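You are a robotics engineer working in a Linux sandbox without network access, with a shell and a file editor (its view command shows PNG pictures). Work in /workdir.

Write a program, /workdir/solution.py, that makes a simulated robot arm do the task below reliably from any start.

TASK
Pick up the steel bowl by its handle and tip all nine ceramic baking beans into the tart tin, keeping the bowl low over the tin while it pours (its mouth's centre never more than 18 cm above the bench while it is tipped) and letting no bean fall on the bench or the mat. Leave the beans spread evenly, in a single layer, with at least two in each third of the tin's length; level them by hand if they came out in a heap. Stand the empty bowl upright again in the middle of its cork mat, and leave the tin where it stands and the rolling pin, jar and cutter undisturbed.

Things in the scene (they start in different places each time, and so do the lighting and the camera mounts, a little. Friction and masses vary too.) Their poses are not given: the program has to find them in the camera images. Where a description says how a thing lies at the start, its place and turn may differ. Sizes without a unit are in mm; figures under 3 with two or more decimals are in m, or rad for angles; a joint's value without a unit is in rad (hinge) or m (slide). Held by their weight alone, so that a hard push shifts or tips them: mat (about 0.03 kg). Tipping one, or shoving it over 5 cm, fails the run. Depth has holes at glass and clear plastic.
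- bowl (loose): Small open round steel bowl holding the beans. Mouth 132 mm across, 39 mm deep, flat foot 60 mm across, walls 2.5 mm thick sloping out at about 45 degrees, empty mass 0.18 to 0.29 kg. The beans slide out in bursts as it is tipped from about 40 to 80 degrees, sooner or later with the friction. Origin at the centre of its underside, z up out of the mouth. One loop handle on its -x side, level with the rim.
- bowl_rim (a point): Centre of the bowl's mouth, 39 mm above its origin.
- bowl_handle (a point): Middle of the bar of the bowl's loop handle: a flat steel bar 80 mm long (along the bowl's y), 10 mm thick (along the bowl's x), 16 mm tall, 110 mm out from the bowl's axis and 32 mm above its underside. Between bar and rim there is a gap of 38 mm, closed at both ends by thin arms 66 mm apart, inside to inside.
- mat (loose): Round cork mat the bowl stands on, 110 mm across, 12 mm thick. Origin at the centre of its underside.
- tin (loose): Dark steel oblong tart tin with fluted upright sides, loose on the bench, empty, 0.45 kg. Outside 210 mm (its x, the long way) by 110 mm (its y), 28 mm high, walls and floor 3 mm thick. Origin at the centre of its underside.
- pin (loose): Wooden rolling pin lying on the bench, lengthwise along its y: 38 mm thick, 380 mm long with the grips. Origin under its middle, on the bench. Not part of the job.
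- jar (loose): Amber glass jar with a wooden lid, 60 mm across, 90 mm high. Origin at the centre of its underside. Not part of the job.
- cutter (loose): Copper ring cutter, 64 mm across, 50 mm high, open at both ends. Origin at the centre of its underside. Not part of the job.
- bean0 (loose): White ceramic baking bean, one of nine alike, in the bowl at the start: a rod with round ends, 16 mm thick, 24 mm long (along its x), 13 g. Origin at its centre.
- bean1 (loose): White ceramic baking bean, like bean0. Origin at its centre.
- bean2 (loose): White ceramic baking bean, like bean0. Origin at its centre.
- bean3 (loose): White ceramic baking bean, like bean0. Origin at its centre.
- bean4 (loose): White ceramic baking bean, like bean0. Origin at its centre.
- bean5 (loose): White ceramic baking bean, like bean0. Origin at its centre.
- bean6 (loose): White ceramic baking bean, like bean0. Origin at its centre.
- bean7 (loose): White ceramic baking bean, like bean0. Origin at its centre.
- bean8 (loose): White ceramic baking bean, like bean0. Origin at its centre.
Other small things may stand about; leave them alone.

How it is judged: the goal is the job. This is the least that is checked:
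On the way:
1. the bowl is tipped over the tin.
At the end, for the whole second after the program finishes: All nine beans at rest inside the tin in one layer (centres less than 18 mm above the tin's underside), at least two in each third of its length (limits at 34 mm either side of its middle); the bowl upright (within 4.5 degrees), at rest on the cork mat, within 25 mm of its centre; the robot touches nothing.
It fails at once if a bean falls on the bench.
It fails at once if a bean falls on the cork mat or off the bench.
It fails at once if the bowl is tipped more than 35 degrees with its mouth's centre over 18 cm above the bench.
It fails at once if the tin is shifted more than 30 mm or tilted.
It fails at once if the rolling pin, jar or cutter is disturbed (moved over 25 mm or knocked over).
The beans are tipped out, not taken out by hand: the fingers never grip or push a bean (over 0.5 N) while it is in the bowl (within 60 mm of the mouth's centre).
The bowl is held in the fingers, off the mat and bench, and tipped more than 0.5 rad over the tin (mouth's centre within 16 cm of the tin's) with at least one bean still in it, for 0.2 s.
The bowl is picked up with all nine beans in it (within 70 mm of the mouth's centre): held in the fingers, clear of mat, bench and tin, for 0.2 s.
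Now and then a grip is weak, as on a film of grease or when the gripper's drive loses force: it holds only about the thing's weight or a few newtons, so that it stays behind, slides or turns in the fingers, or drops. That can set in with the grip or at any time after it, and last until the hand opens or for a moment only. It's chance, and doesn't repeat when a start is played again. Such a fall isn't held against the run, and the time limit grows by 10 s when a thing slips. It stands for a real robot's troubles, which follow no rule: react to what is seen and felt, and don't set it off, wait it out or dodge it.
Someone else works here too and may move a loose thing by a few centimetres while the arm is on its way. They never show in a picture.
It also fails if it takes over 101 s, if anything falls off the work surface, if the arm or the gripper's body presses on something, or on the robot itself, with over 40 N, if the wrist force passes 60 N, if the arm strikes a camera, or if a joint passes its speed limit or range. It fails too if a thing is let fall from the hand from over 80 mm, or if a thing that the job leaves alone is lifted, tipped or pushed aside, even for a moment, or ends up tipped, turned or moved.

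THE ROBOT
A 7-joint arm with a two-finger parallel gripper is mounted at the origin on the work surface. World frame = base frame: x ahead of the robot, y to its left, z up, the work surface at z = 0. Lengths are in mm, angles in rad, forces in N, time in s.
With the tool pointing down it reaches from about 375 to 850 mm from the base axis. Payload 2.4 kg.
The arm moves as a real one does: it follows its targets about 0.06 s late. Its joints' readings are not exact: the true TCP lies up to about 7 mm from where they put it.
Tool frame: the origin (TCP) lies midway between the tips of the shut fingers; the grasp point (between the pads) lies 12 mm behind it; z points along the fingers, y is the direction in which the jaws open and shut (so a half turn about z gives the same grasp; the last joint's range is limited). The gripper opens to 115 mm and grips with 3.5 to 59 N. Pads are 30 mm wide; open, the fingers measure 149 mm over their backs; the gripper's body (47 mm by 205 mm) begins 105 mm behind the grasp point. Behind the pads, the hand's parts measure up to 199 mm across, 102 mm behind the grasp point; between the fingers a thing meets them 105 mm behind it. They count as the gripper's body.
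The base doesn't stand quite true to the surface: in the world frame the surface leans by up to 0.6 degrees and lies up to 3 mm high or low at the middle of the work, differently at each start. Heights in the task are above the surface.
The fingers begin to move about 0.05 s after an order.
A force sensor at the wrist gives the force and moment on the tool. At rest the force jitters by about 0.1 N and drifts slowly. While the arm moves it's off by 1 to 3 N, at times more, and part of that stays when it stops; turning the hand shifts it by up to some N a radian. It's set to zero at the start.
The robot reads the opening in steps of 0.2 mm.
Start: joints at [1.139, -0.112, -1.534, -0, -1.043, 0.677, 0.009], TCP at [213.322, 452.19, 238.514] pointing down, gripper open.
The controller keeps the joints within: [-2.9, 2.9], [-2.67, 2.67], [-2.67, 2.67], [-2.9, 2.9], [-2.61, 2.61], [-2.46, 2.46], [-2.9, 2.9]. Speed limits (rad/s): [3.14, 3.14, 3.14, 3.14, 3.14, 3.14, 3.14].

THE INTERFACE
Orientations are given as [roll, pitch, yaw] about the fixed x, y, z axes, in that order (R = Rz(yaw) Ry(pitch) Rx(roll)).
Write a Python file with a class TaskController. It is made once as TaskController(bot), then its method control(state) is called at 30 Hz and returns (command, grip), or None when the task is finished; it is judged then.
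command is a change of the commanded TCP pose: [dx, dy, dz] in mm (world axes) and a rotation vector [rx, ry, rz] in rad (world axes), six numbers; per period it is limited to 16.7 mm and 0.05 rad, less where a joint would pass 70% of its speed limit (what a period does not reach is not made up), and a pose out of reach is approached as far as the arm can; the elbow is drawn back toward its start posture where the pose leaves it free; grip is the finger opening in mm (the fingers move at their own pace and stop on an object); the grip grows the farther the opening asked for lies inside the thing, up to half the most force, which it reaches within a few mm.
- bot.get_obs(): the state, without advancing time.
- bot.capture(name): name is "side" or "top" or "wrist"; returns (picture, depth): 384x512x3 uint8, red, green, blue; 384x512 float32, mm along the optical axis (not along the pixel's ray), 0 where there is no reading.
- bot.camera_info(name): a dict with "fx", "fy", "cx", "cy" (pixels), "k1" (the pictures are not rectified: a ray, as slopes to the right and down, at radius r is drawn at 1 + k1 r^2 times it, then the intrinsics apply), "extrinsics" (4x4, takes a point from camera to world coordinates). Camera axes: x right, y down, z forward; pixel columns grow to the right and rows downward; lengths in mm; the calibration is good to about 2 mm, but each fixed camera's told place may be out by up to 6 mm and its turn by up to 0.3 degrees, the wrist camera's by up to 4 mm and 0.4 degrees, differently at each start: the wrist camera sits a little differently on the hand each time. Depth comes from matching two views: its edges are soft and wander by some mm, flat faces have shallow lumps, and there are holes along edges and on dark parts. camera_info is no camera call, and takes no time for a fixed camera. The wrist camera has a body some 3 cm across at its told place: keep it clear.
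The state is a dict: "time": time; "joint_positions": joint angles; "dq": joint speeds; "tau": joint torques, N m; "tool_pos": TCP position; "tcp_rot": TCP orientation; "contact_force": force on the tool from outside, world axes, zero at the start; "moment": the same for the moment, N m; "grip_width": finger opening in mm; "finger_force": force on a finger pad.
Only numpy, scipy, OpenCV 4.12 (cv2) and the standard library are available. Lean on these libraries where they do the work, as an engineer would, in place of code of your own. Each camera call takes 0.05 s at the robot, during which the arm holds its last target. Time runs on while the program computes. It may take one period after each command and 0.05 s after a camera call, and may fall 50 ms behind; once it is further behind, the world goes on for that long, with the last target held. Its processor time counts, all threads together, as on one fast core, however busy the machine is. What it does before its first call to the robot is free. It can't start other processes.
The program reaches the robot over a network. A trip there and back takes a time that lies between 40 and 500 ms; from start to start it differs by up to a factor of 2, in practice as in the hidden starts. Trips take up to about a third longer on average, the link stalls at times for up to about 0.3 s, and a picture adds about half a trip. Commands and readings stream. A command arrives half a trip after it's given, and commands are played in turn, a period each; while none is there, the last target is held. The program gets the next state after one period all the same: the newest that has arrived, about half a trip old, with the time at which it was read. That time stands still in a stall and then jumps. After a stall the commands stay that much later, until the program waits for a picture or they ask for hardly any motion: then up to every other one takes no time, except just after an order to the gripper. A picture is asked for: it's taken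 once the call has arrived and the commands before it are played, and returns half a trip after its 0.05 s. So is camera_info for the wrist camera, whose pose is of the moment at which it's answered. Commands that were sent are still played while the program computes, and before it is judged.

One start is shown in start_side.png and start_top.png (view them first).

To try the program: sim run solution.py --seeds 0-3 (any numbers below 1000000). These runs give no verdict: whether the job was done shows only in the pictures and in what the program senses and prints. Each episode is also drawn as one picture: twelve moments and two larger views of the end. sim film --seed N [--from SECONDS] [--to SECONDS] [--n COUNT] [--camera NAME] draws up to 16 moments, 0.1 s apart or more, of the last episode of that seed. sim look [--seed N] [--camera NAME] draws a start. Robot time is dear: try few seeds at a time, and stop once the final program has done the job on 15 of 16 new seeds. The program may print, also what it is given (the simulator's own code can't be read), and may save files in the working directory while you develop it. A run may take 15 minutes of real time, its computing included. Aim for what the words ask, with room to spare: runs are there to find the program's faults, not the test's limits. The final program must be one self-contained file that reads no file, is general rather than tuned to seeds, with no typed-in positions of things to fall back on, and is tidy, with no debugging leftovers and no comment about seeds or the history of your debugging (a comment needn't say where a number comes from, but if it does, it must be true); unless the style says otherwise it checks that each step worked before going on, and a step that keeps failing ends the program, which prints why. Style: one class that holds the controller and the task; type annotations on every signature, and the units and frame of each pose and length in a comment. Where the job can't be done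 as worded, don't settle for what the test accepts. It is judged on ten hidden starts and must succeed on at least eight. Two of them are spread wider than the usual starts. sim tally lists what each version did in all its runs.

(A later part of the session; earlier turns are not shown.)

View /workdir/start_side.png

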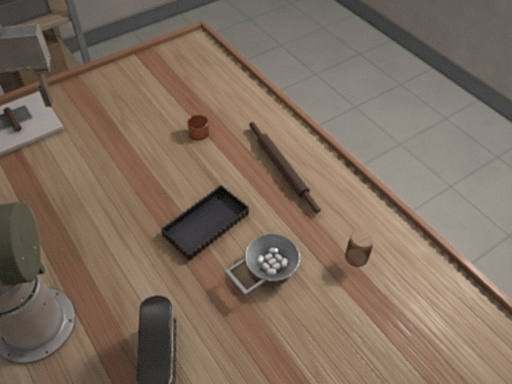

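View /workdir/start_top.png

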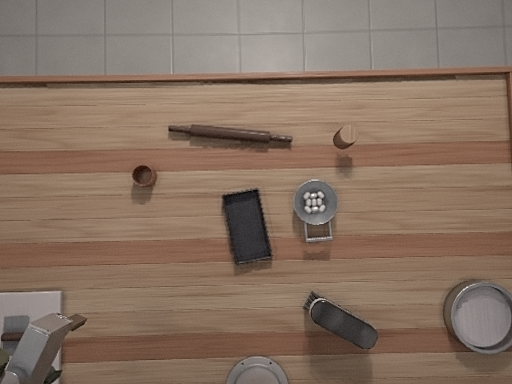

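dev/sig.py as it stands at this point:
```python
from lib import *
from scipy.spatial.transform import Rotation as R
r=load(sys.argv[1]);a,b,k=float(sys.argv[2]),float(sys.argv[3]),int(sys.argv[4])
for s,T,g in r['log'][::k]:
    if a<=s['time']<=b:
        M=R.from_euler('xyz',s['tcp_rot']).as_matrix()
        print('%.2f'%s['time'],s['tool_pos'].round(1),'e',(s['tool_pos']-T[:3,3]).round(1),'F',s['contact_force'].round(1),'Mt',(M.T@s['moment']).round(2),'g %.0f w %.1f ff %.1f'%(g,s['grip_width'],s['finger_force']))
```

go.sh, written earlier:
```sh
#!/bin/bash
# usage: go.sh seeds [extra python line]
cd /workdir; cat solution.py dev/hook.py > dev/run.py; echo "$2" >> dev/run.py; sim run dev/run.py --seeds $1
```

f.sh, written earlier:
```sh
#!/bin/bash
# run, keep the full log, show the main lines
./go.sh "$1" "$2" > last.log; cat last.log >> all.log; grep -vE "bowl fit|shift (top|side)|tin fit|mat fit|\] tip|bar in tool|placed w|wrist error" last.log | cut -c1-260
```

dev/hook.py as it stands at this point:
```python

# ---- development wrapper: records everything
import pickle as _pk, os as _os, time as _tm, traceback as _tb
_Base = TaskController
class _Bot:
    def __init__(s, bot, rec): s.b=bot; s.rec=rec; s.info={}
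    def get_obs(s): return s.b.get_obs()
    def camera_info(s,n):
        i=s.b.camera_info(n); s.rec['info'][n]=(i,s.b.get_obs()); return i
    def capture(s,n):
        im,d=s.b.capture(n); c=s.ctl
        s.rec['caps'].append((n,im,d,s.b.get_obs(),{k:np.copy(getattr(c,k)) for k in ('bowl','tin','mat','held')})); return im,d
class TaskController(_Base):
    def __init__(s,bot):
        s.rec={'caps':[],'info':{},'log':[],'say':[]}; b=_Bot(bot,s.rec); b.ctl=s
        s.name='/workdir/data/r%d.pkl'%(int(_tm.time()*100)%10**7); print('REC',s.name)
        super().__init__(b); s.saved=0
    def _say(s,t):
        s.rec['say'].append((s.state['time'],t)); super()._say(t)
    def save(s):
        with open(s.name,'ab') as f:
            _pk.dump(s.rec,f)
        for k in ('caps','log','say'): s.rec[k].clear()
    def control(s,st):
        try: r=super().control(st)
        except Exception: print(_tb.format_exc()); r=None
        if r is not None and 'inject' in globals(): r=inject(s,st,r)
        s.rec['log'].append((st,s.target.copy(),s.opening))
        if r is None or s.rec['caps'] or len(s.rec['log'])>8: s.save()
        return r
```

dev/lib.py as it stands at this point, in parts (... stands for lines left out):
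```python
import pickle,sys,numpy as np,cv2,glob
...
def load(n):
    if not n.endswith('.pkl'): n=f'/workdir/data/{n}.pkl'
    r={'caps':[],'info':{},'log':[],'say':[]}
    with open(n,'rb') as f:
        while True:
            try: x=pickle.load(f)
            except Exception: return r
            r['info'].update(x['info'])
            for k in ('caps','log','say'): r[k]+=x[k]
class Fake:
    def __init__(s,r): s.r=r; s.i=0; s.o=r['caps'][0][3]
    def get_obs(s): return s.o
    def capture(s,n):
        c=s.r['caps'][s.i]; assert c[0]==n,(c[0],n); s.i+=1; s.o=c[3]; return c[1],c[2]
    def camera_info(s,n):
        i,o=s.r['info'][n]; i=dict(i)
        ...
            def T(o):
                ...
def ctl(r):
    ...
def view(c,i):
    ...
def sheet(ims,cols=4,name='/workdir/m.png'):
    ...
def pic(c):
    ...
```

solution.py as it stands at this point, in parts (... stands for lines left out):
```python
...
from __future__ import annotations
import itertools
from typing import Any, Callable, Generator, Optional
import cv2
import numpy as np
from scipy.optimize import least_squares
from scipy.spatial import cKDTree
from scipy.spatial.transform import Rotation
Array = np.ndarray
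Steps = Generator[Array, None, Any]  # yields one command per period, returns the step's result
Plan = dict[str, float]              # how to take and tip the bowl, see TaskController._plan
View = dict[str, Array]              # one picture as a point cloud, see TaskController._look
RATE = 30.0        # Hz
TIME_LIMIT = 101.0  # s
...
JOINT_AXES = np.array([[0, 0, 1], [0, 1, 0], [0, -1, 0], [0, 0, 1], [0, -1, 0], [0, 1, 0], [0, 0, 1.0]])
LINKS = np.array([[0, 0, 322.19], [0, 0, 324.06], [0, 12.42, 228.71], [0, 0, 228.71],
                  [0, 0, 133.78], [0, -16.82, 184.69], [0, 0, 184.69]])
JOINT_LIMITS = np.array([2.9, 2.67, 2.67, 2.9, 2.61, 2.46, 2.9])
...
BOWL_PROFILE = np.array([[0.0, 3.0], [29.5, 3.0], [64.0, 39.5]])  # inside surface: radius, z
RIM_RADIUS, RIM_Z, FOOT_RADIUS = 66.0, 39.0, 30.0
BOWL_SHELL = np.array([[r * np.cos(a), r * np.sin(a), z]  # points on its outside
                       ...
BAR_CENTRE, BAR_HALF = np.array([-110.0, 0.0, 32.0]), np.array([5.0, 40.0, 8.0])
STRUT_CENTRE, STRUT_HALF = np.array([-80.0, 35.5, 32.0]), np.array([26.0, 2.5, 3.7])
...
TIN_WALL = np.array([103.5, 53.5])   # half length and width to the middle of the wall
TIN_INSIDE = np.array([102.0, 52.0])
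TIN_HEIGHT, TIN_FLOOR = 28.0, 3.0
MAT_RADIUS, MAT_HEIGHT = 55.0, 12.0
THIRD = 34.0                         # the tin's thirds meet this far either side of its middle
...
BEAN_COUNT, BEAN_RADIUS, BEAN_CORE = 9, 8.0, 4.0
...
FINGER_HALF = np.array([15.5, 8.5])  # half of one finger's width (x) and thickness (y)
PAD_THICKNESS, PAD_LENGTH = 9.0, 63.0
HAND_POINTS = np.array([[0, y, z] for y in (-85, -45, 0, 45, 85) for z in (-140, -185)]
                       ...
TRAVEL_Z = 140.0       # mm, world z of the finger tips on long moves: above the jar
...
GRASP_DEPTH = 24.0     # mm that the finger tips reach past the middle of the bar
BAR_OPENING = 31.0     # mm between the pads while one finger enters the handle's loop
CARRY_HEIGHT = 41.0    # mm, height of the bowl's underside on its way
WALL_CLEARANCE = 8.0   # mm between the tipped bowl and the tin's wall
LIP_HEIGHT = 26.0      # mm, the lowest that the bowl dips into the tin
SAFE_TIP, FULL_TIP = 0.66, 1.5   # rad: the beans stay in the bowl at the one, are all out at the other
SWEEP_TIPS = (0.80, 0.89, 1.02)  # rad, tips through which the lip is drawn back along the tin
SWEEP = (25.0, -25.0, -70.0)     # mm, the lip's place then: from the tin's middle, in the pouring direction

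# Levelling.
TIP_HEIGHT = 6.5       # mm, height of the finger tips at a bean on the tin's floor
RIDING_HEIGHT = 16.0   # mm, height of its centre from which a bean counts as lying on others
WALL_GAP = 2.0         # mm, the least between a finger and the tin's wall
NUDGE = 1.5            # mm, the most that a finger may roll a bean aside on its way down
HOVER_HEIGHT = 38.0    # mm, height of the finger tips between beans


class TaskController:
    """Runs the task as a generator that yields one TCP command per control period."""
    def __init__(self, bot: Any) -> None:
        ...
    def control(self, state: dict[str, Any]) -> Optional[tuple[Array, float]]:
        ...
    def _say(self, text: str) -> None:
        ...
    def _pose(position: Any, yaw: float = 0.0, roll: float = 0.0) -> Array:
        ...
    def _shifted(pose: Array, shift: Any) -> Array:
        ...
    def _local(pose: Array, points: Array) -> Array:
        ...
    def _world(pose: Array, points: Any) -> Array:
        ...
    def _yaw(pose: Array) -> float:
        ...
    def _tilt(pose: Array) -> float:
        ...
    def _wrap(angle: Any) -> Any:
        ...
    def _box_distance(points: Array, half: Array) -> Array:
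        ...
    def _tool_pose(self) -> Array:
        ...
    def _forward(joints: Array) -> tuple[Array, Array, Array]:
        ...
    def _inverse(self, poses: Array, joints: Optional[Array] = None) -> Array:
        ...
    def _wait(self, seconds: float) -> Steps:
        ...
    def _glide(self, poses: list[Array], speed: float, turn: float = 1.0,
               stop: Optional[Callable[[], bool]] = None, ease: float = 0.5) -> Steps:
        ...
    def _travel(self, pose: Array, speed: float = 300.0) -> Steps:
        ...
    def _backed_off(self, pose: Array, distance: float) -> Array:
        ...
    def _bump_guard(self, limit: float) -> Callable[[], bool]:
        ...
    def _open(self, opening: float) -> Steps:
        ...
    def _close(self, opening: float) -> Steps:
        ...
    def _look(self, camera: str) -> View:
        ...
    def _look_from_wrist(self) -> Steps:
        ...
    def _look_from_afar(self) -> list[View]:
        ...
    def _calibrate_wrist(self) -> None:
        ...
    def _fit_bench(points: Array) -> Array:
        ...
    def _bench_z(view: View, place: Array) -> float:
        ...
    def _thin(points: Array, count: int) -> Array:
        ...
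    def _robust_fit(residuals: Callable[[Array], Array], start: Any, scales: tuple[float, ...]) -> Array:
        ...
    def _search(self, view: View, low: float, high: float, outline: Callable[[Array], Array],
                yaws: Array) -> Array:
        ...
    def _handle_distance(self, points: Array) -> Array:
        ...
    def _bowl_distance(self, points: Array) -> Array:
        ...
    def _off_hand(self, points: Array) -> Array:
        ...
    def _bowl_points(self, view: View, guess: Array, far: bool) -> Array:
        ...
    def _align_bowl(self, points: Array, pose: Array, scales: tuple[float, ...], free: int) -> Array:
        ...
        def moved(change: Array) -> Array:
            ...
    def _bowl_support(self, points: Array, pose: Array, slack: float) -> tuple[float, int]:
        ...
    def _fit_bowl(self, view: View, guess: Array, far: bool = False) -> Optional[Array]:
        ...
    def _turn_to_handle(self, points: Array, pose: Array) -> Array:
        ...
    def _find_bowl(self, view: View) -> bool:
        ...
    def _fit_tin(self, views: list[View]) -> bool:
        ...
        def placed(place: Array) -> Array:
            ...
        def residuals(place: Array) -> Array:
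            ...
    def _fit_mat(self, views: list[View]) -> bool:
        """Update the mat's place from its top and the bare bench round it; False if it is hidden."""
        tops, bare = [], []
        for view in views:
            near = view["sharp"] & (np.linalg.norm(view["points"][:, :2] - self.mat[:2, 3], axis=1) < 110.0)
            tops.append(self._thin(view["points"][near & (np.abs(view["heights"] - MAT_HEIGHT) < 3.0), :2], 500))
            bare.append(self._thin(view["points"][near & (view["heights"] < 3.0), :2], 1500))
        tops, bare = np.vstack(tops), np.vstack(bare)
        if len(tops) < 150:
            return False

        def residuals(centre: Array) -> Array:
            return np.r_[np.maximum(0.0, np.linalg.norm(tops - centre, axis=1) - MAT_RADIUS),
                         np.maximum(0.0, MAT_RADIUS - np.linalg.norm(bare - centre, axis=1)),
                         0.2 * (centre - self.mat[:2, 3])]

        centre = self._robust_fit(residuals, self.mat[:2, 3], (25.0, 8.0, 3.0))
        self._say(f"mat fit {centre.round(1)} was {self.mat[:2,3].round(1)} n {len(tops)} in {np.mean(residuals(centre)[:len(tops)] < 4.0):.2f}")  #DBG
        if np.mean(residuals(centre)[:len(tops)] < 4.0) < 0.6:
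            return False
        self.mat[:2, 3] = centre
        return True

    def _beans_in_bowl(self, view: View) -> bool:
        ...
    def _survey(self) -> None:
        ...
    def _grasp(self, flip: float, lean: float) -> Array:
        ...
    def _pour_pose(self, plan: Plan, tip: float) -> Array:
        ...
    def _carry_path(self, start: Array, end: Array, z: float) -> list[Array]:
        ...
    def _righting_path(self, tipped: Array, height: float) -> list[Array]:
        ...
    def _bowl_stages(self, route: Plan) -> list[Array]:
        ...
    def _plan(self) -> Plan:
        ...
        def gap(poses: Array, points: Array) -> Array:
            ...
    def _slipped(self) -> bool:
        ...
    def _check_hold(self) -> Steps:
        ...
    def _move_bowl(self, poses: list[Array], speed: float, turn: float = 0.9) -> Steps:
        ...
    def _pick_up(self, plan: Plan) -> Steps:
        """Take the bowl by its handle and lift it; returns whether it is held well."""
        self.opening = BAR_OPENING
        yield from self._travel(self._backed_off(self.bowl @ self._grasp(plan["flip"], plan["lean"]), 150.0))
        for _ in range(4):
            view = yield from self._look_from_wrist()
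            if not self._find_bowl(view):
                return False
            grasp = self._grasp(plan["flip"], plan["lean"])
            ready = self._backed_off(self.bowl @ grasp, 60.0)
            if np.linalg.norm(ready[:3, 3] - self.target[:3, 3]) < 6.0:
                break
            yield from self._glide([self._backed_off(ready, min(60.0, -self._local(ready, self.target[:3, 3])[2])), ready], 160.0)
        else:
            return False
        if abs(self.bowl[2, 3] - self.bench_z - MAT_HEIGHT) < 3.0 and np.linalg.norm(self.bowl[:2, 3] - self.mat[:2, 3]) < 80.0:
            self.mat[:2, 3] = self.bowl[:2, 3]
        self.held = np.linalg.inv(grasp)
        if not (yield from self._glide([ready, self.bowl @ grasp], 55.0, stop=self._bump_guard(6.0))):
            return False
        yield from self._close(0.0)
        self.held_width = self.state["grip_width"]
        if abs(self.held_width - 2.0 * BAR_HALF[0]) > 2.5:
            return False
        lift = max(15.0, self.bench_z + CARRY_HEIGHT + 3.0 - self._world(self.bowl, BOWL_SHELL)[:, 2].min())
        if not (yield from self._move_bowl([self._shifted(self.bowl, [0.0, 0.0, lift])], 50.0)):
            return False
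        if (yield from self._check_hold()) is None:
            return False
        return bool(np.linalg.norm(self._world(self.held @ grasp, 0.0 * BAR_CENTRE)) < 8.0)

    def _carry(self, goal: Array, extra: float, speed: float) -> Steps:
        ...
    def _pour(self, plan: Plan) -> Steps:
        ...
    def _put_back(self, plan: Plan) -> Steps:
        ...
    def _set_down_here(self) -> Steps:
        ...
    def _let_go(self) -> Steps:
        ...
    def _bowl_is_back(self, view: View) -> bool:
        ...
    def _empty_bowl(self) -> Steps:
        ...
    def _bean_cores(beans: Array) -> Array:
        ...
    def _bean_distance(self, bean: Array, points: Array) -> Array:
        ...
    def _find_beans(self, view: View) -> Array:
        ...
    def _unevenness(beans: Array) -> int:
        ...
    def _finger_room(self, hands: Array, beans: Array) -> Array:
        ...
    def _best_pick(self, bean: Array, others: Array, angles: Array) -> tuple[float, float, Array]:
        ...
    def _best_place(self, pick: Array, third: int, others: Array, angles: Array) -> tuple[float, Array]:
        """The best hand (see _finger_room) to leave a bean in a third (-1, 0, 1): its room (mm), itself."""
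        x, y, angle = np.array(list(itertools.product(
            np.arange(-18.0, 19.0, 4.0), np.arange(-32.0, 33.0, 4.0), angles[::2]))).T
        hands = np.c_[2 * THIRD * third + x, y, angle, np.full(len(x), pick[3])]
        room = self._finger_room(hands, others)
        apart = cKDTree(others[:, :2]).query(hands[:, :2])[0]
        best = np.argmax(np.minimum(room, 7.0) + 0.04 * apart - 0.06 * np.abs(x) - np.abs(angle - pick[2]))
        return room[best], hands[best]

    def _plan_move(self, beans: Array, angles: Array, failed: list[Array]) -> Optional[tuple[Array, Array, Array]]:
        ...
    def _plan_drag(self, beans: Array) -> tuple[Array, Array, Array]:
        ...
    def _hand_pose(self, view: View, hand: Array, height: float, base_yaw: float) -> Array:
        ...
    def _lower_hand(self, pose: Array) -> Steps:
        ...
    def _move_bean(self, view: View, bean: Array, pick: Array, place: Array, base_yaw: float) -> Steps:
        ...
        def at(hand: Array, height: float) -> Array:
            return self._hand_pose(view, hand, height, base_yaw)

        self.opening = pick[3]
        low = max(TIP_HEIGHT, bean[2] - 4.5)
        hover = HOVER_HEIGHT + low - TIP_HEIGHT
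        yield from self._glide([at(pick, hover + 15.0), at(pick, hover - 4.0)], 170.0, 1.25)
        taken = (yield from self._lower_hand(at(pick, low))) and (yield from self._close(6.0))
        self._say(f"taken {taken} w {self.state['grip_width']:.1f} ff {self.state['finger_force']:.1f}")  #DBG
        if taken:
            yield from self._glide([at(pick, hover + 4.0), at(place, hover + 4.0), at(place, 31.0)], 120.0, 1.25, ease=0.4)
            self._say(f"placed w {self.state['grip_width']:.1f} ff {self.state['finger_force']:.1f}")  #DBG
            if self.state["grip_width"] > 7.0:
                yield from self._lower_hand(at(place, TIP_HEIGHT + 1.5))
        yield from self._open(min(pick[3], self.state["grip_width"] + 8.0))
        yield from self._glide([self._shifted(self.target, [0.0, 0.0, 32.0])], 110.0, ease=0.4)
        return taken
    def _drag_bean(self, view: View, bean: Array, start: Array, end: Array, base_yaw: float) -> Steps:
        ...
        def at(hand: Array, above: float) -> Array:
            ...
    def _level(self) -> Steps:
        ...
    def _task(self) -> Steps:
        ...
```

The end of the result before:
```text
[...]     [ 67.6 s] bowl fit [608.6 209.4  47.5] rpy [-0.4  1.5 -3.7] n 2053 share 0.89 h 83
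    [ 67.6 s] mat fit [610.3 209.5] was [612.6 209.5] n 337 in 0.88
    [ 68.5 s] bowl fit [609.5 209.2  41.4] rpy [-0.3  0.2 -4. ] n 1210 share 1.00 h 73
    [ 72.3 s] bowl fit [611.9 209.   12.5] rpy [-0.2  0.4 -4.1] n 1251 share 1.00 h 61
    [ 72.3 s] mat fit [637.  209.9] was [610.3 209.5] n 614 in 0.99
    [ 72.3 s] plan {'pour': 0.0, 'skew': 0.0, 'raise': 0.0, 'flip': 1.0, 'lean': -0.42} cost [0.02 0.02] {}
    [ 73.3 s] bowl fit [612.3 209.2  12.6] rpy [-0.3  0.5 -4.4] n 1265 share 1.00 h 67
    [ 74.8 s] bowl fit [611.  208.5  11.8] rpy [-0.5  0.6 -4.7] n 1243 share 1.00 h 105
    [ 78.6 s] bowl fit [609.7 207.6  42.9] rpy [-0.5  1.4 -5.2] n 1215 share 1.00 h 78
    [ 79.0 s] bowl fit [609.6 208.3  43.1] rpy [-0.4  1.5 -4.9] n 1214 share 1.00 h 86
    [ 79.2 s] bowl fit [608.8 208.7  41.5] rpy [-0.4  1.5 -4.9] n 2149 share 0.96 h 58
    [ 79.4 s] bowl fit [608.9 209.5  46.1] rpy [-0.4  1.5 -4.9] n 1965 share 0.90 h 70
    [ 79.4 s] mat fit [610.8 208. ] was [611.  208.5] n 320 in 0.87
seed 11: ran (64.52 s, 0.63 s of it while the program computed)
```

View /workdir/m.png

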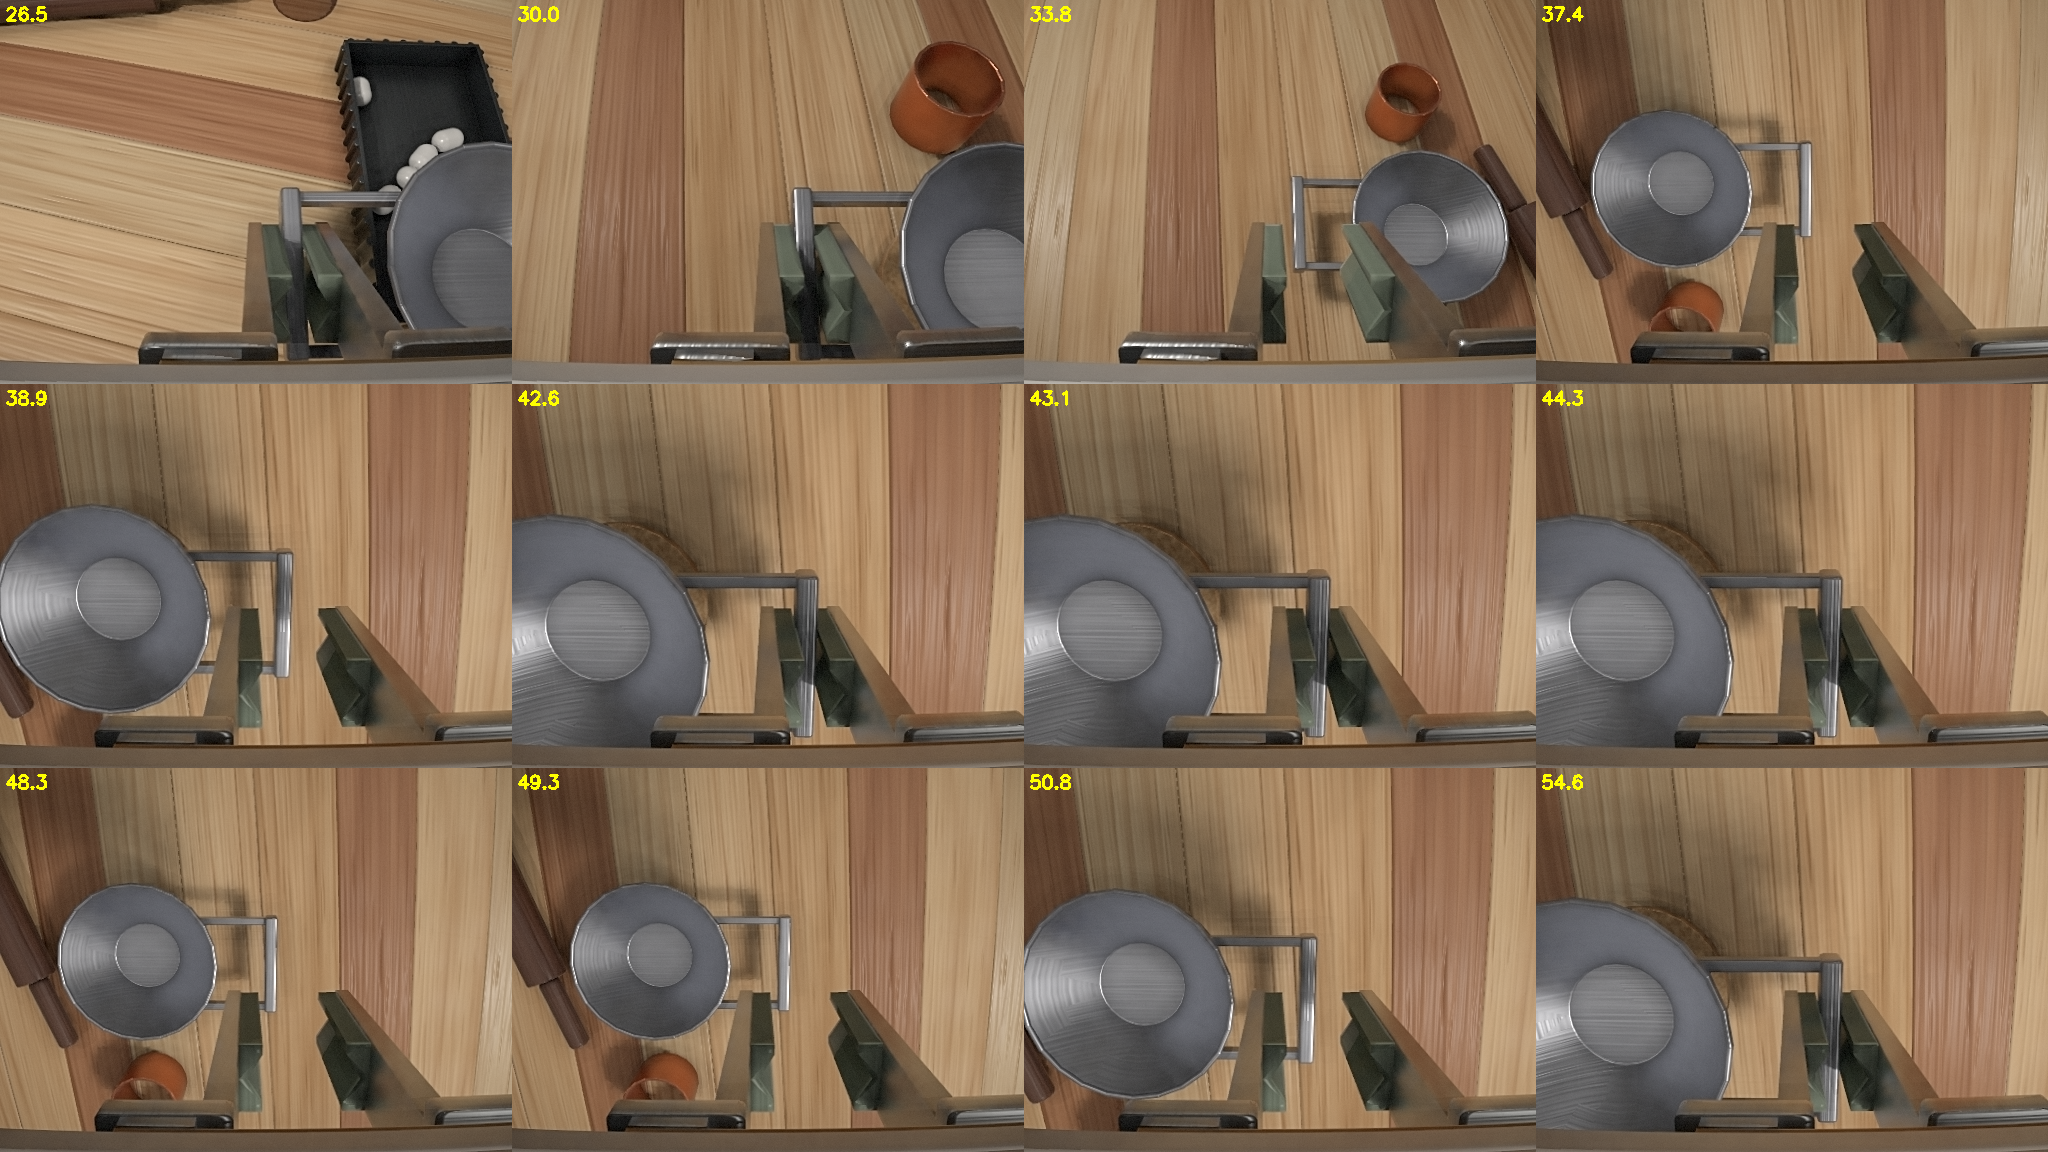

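```bash
cd /workdir; cat > dev/ed.py <<'E'
s=open('/workdir/solution.py').read()
def rep(a,b):
    global s
    assert s.count(a)==1,(s.count(a),a)
    s=s.replace(a,b)
def cut(a,b,new):
    global s
    i=s.index(a);j=s.index(b,i) if b else len(s)
    s=s[:i]+new+s[j:]
def save(): open('/workdir/solution.py','w').write(s)
E
python3 - <<'E'
exec(open('/workdir/dev/ed.py').read())
rep('''            tops.append(self._thin(view["points"][near & (np.abs(view["heights"] - MAT_HEIGHT) < 3.0), :2], 500))
''','''            top = view["points"][near & (np.abs(view["heights"] - MAT_HEIGHT) < 3.0)]
            top = top[(self._bowl_distance(self._local(self.bowl, top)) > 12.0)
                      & (self._box_distance(self._local(self.tin, top)[:, :2], TIN_WALL) > 15.0)
                      & (cKDTree(self.obstacles[:, :2]).query(top[:, :2])[0] > 18.0)]
            tops.append(self._thin(top[:, :2], 500))
''')
rep("np.full(len(x), pick[3])]","np.full(len(x), pick[3] + RELEASE_EXTRA)]")
rep("WALL_GAP = 2.0 ","RELEASE_EXTRA = 8.0    # mm that the fingers open wider to leave a bean than to take it\nWALL_GAP = 2.0 ")
rep('''                yield from self._lower_hand(at(place, TIP_HEIGHT + 1.5))
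        yield from self._open(min(pick[3], self.state["grip_width"] + 8.0))
        yield from self._glide([self._shifted(self.target, [0.0, 0.0, 32.0])], 110.0, ease=0.4)
''','''                yield from self._lower_hand(at(place, TIP_HEIGHT + 0.5))
                yield from self._wait(0.1)
        yield from self._open(place[3] if taken else pick[3])
        yield from self._glide([self._shifted(self.target, [0.0, 0.0, 28.0])], 90.0, ease=0.4)
''')
rep('''        return bool(np.linalg.norm(self._world(self.held @ grasp, 0.0 * BAR_CENTRE)) < 8.0)''','''        return bool(np.linalg.norm((self.held @ grasp)[:3, 3]) < 8.0)  # the bar has not slid in the pads''')
save()
h=open('/workdir/dev/hook.py').read()
h=h.replace("with open(s.name,'ab') as f:","s.saved+=len(s.rec['caps'])\n        with open(s.name+'.%d'%(s.saved//30),'ab') as f:").replace("s.rec['say'].append((s.state['time'],t));","s.rec['say'].append((s.state['time'],t)); s.marks.setdefault(t[:9],s.state['time']);").replace("s.rec={'caps'","s.marks={}; s.rec={'caps'")
h+='''
def fault(mark,delay,opening,dur=99):
    """Test only: override the grip order from `delay` s after a message, until the program opens the hand."""
    def inject(s,st,r):
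        t0=[t for k,t in s.marks.items() if k.startswith(mark)]
        if not t0 or getattr(s,'over',0) or st['time']<t0[0]+delay: return r
        if not hasattr(s,'began'): s.began=1; print('INJECT',st['time'])
        if r[1]>5 or st['time']>t0[0]+delay+dur: s.over=1; return r
        return r[0],opening
    return inject
'''
open('/workdir/dev/hook.py','w').write(h)
l=open('/workdir/dev/lib.py').read()
a=l.index("    with open(n,'rb')");b=l.index("class Fake")
l=l[:a]+'''    for p in sorted(glob.glob(n+'*')):
      with open(p,'rb') as f:
        while True:
            try: x=pickle.load(f)
            except Exception: break
            r['info'].update(x['info'])
            for k in ('caps','log','say'): r[k]+=x[k]
    return r
'''+l[b:]
open('/workdir/dev/lib.py','w').write(l)
E
cd dev; python3 - <<'E'
from lib import *
for n in ('r1953745','r1953301','r1936472'):
    r=load(n);d=np.array([l[0]['dq'] for l in r['log']]);i=np.abs(d).max(1).argmax();print(n,r['log'][i][0]['time'],d[i], 'maxq',np.abs([l[0]['joint_positions'] for l in r['log']]).max(0))
r=load('r1936541');c=ctl(r);c._survey();c.bot.i=1;c._calibrate_wrist()
for i,cap in enumerate(r['caps']):
    if cap[0]=='wrist' and any(abs(cap[3]['time']-t)<.1 for t in (30,33.8,44.3,48.3,72.3)):
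        v=view(c,i);c._find_bowl(v);print(c._fit_mat([v]))
E
cd ..; sed -i 's/last.log/last$3.log/g; s#./go.sh "$1" "$2"#./go.sh "$1" "$2" "$3"#' f.sh; sed -i 's#dev/run.py#dev/run$3.py#g' go.sh
(./f.sh 10 "inject=fault('tip 0.8',1.5,18.)" a > oa.txt &
./f.sh 13 "inject=fault('bar in',2.2,18.)" b > ob.txt &
./f.sh 14 "inject=fault('tip 1.02',1.2,24.,0.6)" c > oc.txt & wait); cat oa.txt ob.txt oc.txt
```

```text
r1953745 25.7833 [-0.23  0.24  0.84  2.08 -0.61  0.12 -2.14] maxq [1.14 1.33 2.3  0.87 1.18 1.72 1.85]
r1953301 25.9333 [ 0.55  0.29  0.86 -1.75 -0.21  0.11  1.98] maxq [1.14 1.12 2.28 1.04 1.13 1.44 2.29]
r1936472 26.55 [ 0.46  0.28  0.86 -1.85 -0.29  0.08  2.06] maxq [1.14 1.21 2.28 1.01 1.18 1.56 2.51]
[  0.1 s] bowl fit [614.1 222.2   8.8] rpy [0. 0. 0.] n 2316 share 0.96 h 104
[  0.1 s] tin fit [ 667.1 -240.3   -5. ] yaw 12.6 19 9 0.82
[  0.4 s] wrist error [2.07 2.65 2.32] [1541, 487, 910, 555] 16.86
[ 30.0 s] bowl fit [610.1 217.   36.1] rpy [ 0.  -0.1 -3.9] n 1202 share 1.00 h 145
[ 30.0 s] mat fit [609.3 213.7] was [609.2 217.8] n 789 in 1.00
True
[ 33.8 s] bowl fit [610.8 213.6   9.3] rpy [-0.2  1.1 -4.8] n 1202 share 1.00 h 85
False
[ 44.3 s] bowl fit [608.  210.3  40.6] rpy [-0.1 -0.  -4. ] n 1220 share 1.00 h 96
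[ 44.3 s] mat fit [610.3 209.4] was [607.7 210.7] n 596 in 1.00
True
[ 48.3 s] bowl fit [612.2 209.4  10.2] rpy [-0.1  0.5 -3.7] n 1217 share 1.00 h 69
False
[ 72.3 s] bowl fit [611.9 209.   12.5] rpy [-0.2  0.4 -4.1] n 1251 share 1.00 h 61
False
seed 10: ran (90.12 s, 1.07 s of it while the program computed)
  peaks (forces smoothed over 0.04 s; joint_speed as a share of its limit): {'wrist_N': 5.37, 'joint_speed': 0.47}
  printed:
    REC /workdir/data/r1975554.pkl
    [  0.5 s] plan {'pour': 1.0, 'side': 1.0, 'heading': 0.0, 'skew': 0.0, 'raise': 0.0, 'flip': -1.0, 'lean': 0.65} cost [-1.27 -0.51] {'joint range': 1.04}
    [  7.0 s] the grip on the bowl gave way at 12 N
    [  7.5 s] the bowl is not held well: taking it again
    [ 10.3 s] plan {'pour': 1.0, 'side': 1.0, 'heading': 0.0, 'skew': 0.0, 'raise': 0.0, 'flip': -1.0, 'lean': 0.65} cost [-1.27 -0.52] {'joint range': 1.02}
    INJECT 25.9167
    [ 26.1 s] the grip on the bowl gave way at 0 N
    [ 26.6 s] the bowl is not held well: taking it again
    [ 31.6 s] plan {'pour': 1.0, 'side': 1.0, 'heading': 0.0, 'skew': 0.0, 'raise': 0.0, 'flip': -1.0, 'lean': 0.65} cost [-1.09 -0.36] {'joint range': 1.01, 'grasp depth': 0.85}
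    [ 64.5 s] beans 9 uneven 35 x [-30. -18. -14. -11.  -0.   6.   7.  24.  46.] hmax 10.7
    [ 64.5 s] move [-14.5   6.3  10.5] merit 4.6 pick [-24.9   7.7   1.4  19.6] place [-70.   12.    1.3  27.6] room 8.4
    [ 68.0 s] taken True w 14.9 ff 29.5
    [ 73.3 s] beans 9 uneven 24 x [-62. -30. -18. -11.   0.   6.   8.  24.  46.] hmax 10.7
    [ 73.3 s] move [ 7.6 23.7 10.4] merit 10.4 pick [ 8.3 17.7  0.1 28.7] place [-54.  -12.    0.5  36.7] room 5.7
    [ 76.1 s] taken True w 17.1 ff 29.5
    [ 81.0 s] beans 9 uneven 13 x [-61. -58. -30. -18. -12.   0.   8.  24.  46.] hmax 10.7
    [ 81.0 s] move [  0.3 -14.3  10.3] merit 9.9 pick [ 1.4 -5.9 -0.1 32.9] place [58.  16.   0.  40.9] room 8.6
    [ 83.8 s] taken True w 21.9 ff 29.5
    [ 88.7 s] beans 9 uneven 2 x [-61. -58. -30. -18. -12.   8.  24.  46.  59.] hmax 10.7
    [ 88.7 s] done: the thirds of the tin hold [2, 5, 2] beans
seed 10 drawn, picture: /workdir/pics/film_16_10.png
1 run
seed 13: ran (64.24 s, 0.73 s of it while the program computed)
  peaks (forces smoothed over 0.04 s; joint_speed as a share of its limit): {'wrist_N': 7.54, 'joint_speed': 0.7}
  printed:
    REC /workdir/data/r1975614.pkl
    [  0.4 s] plan {'pour': 1.0, 'side': -1.0, 'heading': 3.14, 'skew': 0.0, 'raise': 0.0, 'flip': 1.0, 'lean': -0.65} cost [-1.88 -1.59] {'joint range': 1.1}
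    INJECT 11.0
    [ 11.7 s] the grip on the bowl gave way at 0 N
    [ 12.2 s] the bowl is not held well: taking it again
    [ 16.3 s] plan {'pour': 1.0, 'side': -1.0, 'heading': 3.14, 'skew': 0.0, 'raise': 0.0, 'flip': 1.0, 'lean': -0.65} cost [-1.94 -1.44] {'joint range': 1.1}
    [ 46.4 s] beans 9 uneven 24 x [-44. -38. -13.  -7.  -0.  -0.   1.  16.  18.] hmax 10.5
    [ 46.4 s] move [ 1.1  1.5 10.4] merit 11.0 pick [ 1.1  1.5  0.3 32.4] place [70.   0.   1.3 40.4] room 10.8
    [ 49.2 s] taken True w 21.4 ff 29.5
    [ 55.2 s] beans 9 uneven 13 x [-45. -38. -13.  -6.  -0.   0.  16.  18.  67.] hmax 10.6
    [ 55.2 s] move [  0.5 -25.9  10. ] merit 6.9 pick [ -0.9 -15.4   0.1  27.7] place [58.  20.   0.3 35.7] room 6.1
    [ 57.9 s] taken True w 22.2 ff 29.5
    [ 62.8 s] beans 9 uneven 2 x [-45. -38. -13.  -7.  -0.  17.  18.  59.  71.] hmax 10.5
    [ 62.8 s] done: the thirds of the tin hold [2, 5, 2] beans
seed 13 drawn, picture: /workdir/pics/film_17_13.png
1 run
seed 14: ran (71.82 s, 0.79 s of it while the program computed)
  peaks (forces smoothed over 0.04 s; joint_speed as a share of its limit): {'wrist_N': 6.78, 'joint_speed': 0.46}
  printed:
    REC /workdir/data/r1975599.pkl
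    [  0.6 s] plan {'pour': 1.0, 'side': 1.0, 'heading': 0.0, 'skew': 0.0, 'raise': 0.0, 'flip': 1.0, 'lean': 0.65} cost [-1.91 -1.45] {'joint range': 0.93}
    INJECT 23.5833
    [ 23.9 s] the grip on the bowl gave way at 0 N
    [ 24.5 s] the bowl is not held well: taking it again
    [ 30.1 s] plan {'pour': 0.0, 'skew': 0.0, 'raise': 0.0, 'flip': 1.0, 'lean': 0.0} cost [0.06 0.07] {}
    [ 46.8 s] beans 9 uneven 13 x [-39. -23. -16.  -8.  -6.   2.  19.  57.  93.] hmax 10.6
    [ 46.8 s] move [-15.8 -30.8  10.3] merit 9.3 pick [-18.5 -20.6   0.3  33. ] place [-58. -28.   0.  41.] room 9.0
    [ 49.7 s] taken True w 22.3 ff 29.5
    [ 54.5 s] beans 9 uneven 2 x [-60. -39. -23.  -7.  -6.   2.  19.  57.  93.] hmax 10.6
    [ 54.5 s] move [  2.  -43.1   9.9] merit 5.5 pick [  2.  -32.6   0.   33. ] place [-58.  -8.   0.  41.] room 7.9
    [ 57.5 s] taken True w 22.2 ff 29.5
    [ 62.5 s] beans 9 uneven 1 x [-60. -58. -39. -23.  -7.  -6.  19.  57.  93.] hmax 10.6
    [ 62.5 s] move [-6.2 15.2 10.6] merit 4.2 pick [-3.4  5.   0.4 26.4] place [ 62.  -28.    0.   34.4] room 7.6
    [ 65.2 s] taken True w 16.9 ff 28.5
    [ 70.4 s] beans 9 uneven 0 x [-60. -59. -50. -31.  -8.  19.  57.  61.  93.] hmax 10.5
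    [ 70.4 s] done: the thirds of the tin hold [3, 3, 3] beans
seed 14 drawn, picture: /workdir/pics/film_18_14.png
1 run
```

```bash
cd /workdir; for x in a b c; do awk '/INJECT/{f=1} f{print; if(n++>22)exit}' last$x.log | cut -c1-140; done; cd dev; python3 sig.py r1975554 6.3 8.4 3;  python3 - <<'E'
from lib import *
ims=[]
for n,t in (('r1975554',26),('r1975614',11),('r1975599',24)):
    r=load(n);ims+=[pic(c) for c in r['caps'] if c[0]=='wrist' and c[3]['time']>t][:4]
sheet(ims)
E
```

View /workdir/m.png

```text
    INJECT 25.9167
    [ 26.1 s] the grip on the bowl gave way at 0 N
    [ 26.6 s] the bowl is not held well: taking it again
    [ 31.6 s] bowl fit [ 619.3 -262.7    1. ] rpy [ -1.   -4.  -61.5] n 1232 share 1.00 h 87
    [ 31.6 s] tin fit [ 663.2 -241.9   -4.9] yaw 11.6 17 9 0.23
    [ 31.6 s] plan {'pour': 1.0, 'side': 1.0, 'heading': 0.0, 'skew': 0.0, 'raise': 0.0, 'flip': -1.0, 'lean': 0.65} cost [-1.09 -0.36] {'jo
    [ 33.0 s] bowl fit [ 6.191e+02 -2.609e+02  6.000e-01] rpy [ -1.   -3.9 -60.9] n 1259 share 0.99 h 100
    [ 34.5 s] bowl fit [ 6.193e+02 -2.609e+02  5.000e-01] rpy [ -0.7  -3.8 -60.8] n 1206 share 1.00 h 121
    [ 38.3 s] bowl fit [ 619.3 -258.8   40.4] rpy [ -0.6  -3.3 -60.2] n 1253 share 1.00 h 159
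    [ 38.3 s] bar in tool [  0.    0.8 -17.6] rot [142.8  -0.7 -90.2] w 9.9 ff 29.5
    [ 38.5 s] bowl fit [ 618.7 -259.3   39.7] rpy [ -0.6  -3.3 -60.2] n 2052 share 0.94 h 52
    [ 38.5 s] shift top [0.6 0.5 0.7]
    [ 38.6 s] bowl fit [ 620.2 -261.3   43.6] rpy [ -0.6  -3.3 -60.2] n 2355 share 0.91 h 44
    [ 38.6 s] shift side [-0.9  2.5 -3.2]
    [ 38.6 s] tin fit [ 664.6 -244.8   -5.1] yaw 13.7 19 9 0.58
    [ 40.0 s] bowl fit [ 624.3 -254.2   36.8] rpy [ -0.    0.1 -76.2] n 1218 share 1.00 h 138
    [ 40.0 s] bar in tool [  0.2   0.6 -17.7] rot [142.8  -0.8 -90.3] w 9.9 ff 29.5
    [ 40.1 s] bowl fit [ 624.8 -254.4   35.9] rpy [ -0.    0.1 -76.2] n 1839 share 0.92 h 55
    [ 40.1 s] shift top [-0.5  0.2  0.9]
    [ 40.3 s] bowl fit [ 624.4 -253.7   39.7] rpy [ -0.    0.1 -76.2] n 1267 share 0.90 h 26
    [ 40.3 s] shift side [-0.1 -0.5 -2.9]
    [ 40.3 s] tin fit [ 663.3 -243.9   -4.7] yaw 13.4 19 9 0.73
    [ 40.3 s] tip 0.0 0.66
    [ 42.4 s] bowl fit [ 613.6 -254.6   39.4] rpy [-37.6  -0.1 -76.7] n 1205 share 0.87 h 139
    INJECT 11.0
    [ 11.7 s] the grip on the bowl gave way at 0 N
    [ 12.2 s] the bowl is not held well: taking it again
    [ 16.3 s] bowl fit [ 519.8 -166.3    2.7] rpy [ -0.4  -1.  -33.1] n 1254 share 1.00 h 67
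    [ 16.3 s] tin fit [ 4.956e+02 -1.977e+02 -4.000e-01] yaw 56.5 17 9 0.26
    [ 16.3 s] plan {'pour': 1.0, 'side': -1.0, 'heading': 3.14, 'skew': 0.0, 'raise': 0.0, 'flip': 1.0, 'lean': -0.65} cost [-1.94 -1.44] {'
    [ 17.5 s] bowl fit [ 520.4 -166.2    2.9] rpy [ -0.6  -1.1 -32.9] n 1243 share 1.00 h 85
    [ 18.9 s] bowl fit [ 520.8 -165.8    2.9] rpy [ -0.6  -1.  -33.3] n 1215 share 1.00 h 78
    [ 22.9 s] bowl fit [ 518.9 -165.8   41.6] rpy [ -1.2   0.  -33.5] n 1212 share 1.00 h 89
    [ 22.9 s] bar in tool [  0.2  -0.6 -23.7] rot [-143.4   -1.    89.5] w 9.8 ff 29.5
    [ 23.1 s] bowl fit [ 517.9 -164.4   46.4] rpy [ -1.2   0.  -33.5] n 1791 share 0.93 h 40
    [ 23.1 s] shift top [ 1.1 -1.4 -4.8]
    [ 23.4 s] bowl fit [ 518.7 -165.6   46.8] rpy [ -1.2   0.  -33.5] n 1396 share 0.94 h 69
    [ 23.4 s] shift side [ 0.2 -0.1 -5.2]
    [ 23.4 s] tin fit [ 497.1 -197.6    3.1] yaw 57.2 14 9 0.63
    [ 24.4 s] bowl fit [ 518.4 -163.2   40.2] rpy [  0.    0.1 -32.7] n 1211 share 1.00 h 95
    [ 24.4 s] bar in tool [  0.1  -0.5 -23.7] rot [-143.3   -1.    89.4] w 9.8 ff 29.5
    [ 24.5 s] bowl fit [ 519.5 -164.2   44.6] rpy [  0.    0.1 -32.7] n 1819 share 0.95 h 48
    [ 24.5 s] shift top [-1.1  1.  -4.4]
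    [ 24.7 s] bowl fit [ 520.3 -162.7   44.8] rpy [  0.    0.1 -32.7] n 1354 share 0.91 h 55
    [ 24.7 s] shift side [-1.9 -0.5 -4.6]
    [ 24.7 s] tin fit [ 495.8 -197.2   -0.8] yaw 56.6 16 9 0.77
    [ 24.7 s] tip 0.0 0.66
    [ 26.7 s] bowl fit [ 522.8 -155.7   45.1] rpy [ 38.1  -0.3 -33.7] n 1214 share 0.85 h 87
    INJECT 23.5833
    [ 23.9 s] the grip on the bowl gave way at 0 N
    [ 24.5 s] the bowl is not held well: taking it again
    [ 30.1 s] bowl fit [ 569.1 -116.4   -6. ] rpy [ -1.    0.3 -45.7] n 1205 share 1.00 h 143
    [ 30.1 s] tin fit [668.9  11.6  -6.2] yaw 50.3 19 9 0.27
    [ 30.1 s] plan {'pour': 0.0, 'skew': 0.0, 'raise': 0.0, 'flip': 1.0, 'lean': 0.0} cost [0.06 0.07] {}
    [ 31.8 s] bowl fit [ 570.3 -119.4   -3.8] rpy [ -0.7  -0.1 -45.3] n 1279 share 1.00 h 101
    [ 33.4 s] bowl fit [ 570.4 -118.7   -3.4] rpy [ -0.7   0.  -45.3] n 1259 share 1.00 h 120
    [ 37.4 s] bowl fit [ 569.5 -119.    39.2] rpy [ -1.    1.2 -45.4] n 1223 share 1.00 h 92
    [ 37.4 s] bar in tool [ -0.3  -0.2 -23.7] rot [179.6  -1.2  90.2] w 9.8 ff 29.7
    [ 38.0 s] bowl fit [ 569.7 -118.9   39. ] rpy [ -0.9   1.3 -45.3] n 1227 share 1.00 h 100
    [ 38.0 s] bar in tool [ -0.5  -0.1 -23.8] rot [179.8  -1.3  90. ] w 9.8 ff 29.7
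    [ 38.2 s] bowl fit [ 563.9 -123.4   42.9] rpy [ -0.9   1.3 -45.3] n 1033 share 0.98 h 11
    [ 38.2 s] shift top [ 5.7  4.5 -3.8]
    [ 38.4 s] bowl fit [ 568.6 -120.6   39.6] rpy [ -0.9   1.3 -45.3] n 2205 share 0.92 h 85
    [ 38.4 s] shift side [ 1.1  1.8 -0.5]
    [ 38.4 s] mat fit [ 611.6 -289.7] was [ 608.9 -284.7] n 1305 in 1.00
    [ 40.4 s] bowl fit [ 612.1 -290.    38.1] rpy [  0.   -0.1 -43.9] n 1217 share 1.00 h 81
    [ 40.4 s] bar in tool [ -0.7  -0.2 -23.8] rot [179.7  -1.2  89.9] w 9.8 ff 29.7
    [ 40.4 s] mat fit [ 609.8 -288.2] was [ 611.6 -289.7] n 513 in 1.00
    [ 44.4 s] bowl fit [ 610.6 -289.9    8.5] rpy [ -0.8   0.  -44.4] n 1281 share 1.00 h 76
    [ 46.8 s] tin fit [674.2   9.5  -3.4] yaw 50.2 19 9 0.59
    [ 46.8 s] beans 9 uneven 13 x [-39. -23. -16.  -8.  -6.   2.  19.  57.  93.] hmax 10.6
    [ 46.8 s] move [-15.8 -30.8  10.3] merit 9.3 pick [-18.5 -20.6   0.3  33. ] place [-58. -28.   0.  41.] room 9.0
6.33 [498.3 238.7  28.5] e [-0.6 -2.9  4.3] F [-0.   0.4 -0.7] Mt [0.01 0.72 0.01] g 0 w 31.0 ff 0.0
6.42 [498.2 240.5  26. ] e [-0.7 -1.1  1.8] F [-0.2  0.2 -0.5] Mt [0.   0.73 0.01] g 0 w 31.0 ff 0.0
6.53 [498.3 241.6  24.6] e [-0.6 -0.   0.4] F [-0.2  0.2  0. ] Mt [0.   0.72 0.01] g 0 w 31.0 ff 0.0
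6.62 [498.7 241.6  24.6] e [-0.2  0.   0.3] F [-0.   0.2  0.1] Mt [0.01 0.73 0.01] g 0 w 30.5 ff 0.0
6.73 [498.7 241.6  24.5] e [-0.2 -0.   0.3] F [-0.3 -0.1  0.1] Mt [-0.01  0.72  0.01] g 0 w 20.5 ff 0.0
6.83 [499.2 241.4  24.5] e [ 0.3 -0.2  0.2] F [ 0.2 -0.9  1. ] Mt [-0.05  0.78  0.03] g 0 w 9.8 ff 27.4
6.92 [499.2 241.4  24.5] e [ 0.3 -0.2  0.2] F [ 0.2 -0.3  0.2] Mt [0.14 0.79 0.04] g 0 w 9.8 ff 29.5
7.03 [499.2 241.4  24.5] e [ 0.3 -0.2  0.2] F [ 0.1 -0.6  0.2] Mt [0.12 0.78 0.04] g 0 w 9.9 ff 12.5
7.13 [499.2 241.4  24.5] e [ 0.3 -0.2  0.2] F [ 0.  -0.4  0.1] Mt [0.11 0.8  0.03] g 0 w 9.9 ff 6.2
7.21 [499.2 241.4  24.5] e [ 0.3 -0.2  0.2] F [-0.  -0.5  0.1] Mt [0.07 0.75 0.03] g 0 w 9.9 ff 6.1
7.51 [499.1 241.5  24.3] e [ 0.3 -0.1  0.1] F [ 0.9 -0.4  0.5] Mt [0.31 0.75 0.02] g 0 w 9.9 ff 6.1
7.61 [498.9 241.5  24.3] e [ 0.  -0.   1.4] F [ 0.7 -0.4  0.3] Mt [0.31 0.76 0.01] g 0 w 9.9 ff 6.1
7.72 [498.7 241.6  24.2] e [-0.2  0.   3.6] F [ 0.9 -0.5  0.6] Mt [0.31 0.72 0.  ] g 0 w 9.9 ff 6.1
7.82 [498.4 241.9  23. ] e [-0.5  0.3  5. ] F [ 1.2 -0.2  0.6] Mt [ 0.34  0.68 -0.01] g 0 w 9.9 ff 6.1
7.91 [497.7 242.2  21. ] e [-1.2  0.6  5. ] F [ 0.7 -0.5  0.6] Mt [ 0.31  0.69 -0.  ] g 0 w 9.9 ff 6.1
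8.01 [497.6 242.3  18.8] e [-1.3  0.7  3.5] F [ 0.  -0.4  0.3] Mt [ 0.12  0.66 -0.  ] g 0 w 9.9 ff 6.1
8.11 [497.6 242.3  17. ] e [-1.3  0.7  1.7] F [-0.9  0.5  0.6] Mt [-0.06  0.66  0.01] g 31 w 9.9 ff 6.1
8.22 [497.5 242.1  15.8] e [-1.3  0.5  0.5] F [-0.9  0.2  0.5] Mt [-0.11  0.67  0.  ] g 31 w 9.8 ff 6.1
8.32 [498.5 241.7  15.7] e [-0.3  0.1  0.4] F [0.3 0.1 0.6] Mt [0.01 0.73 0.03] g 31 w 16.6 ff 0.0
```

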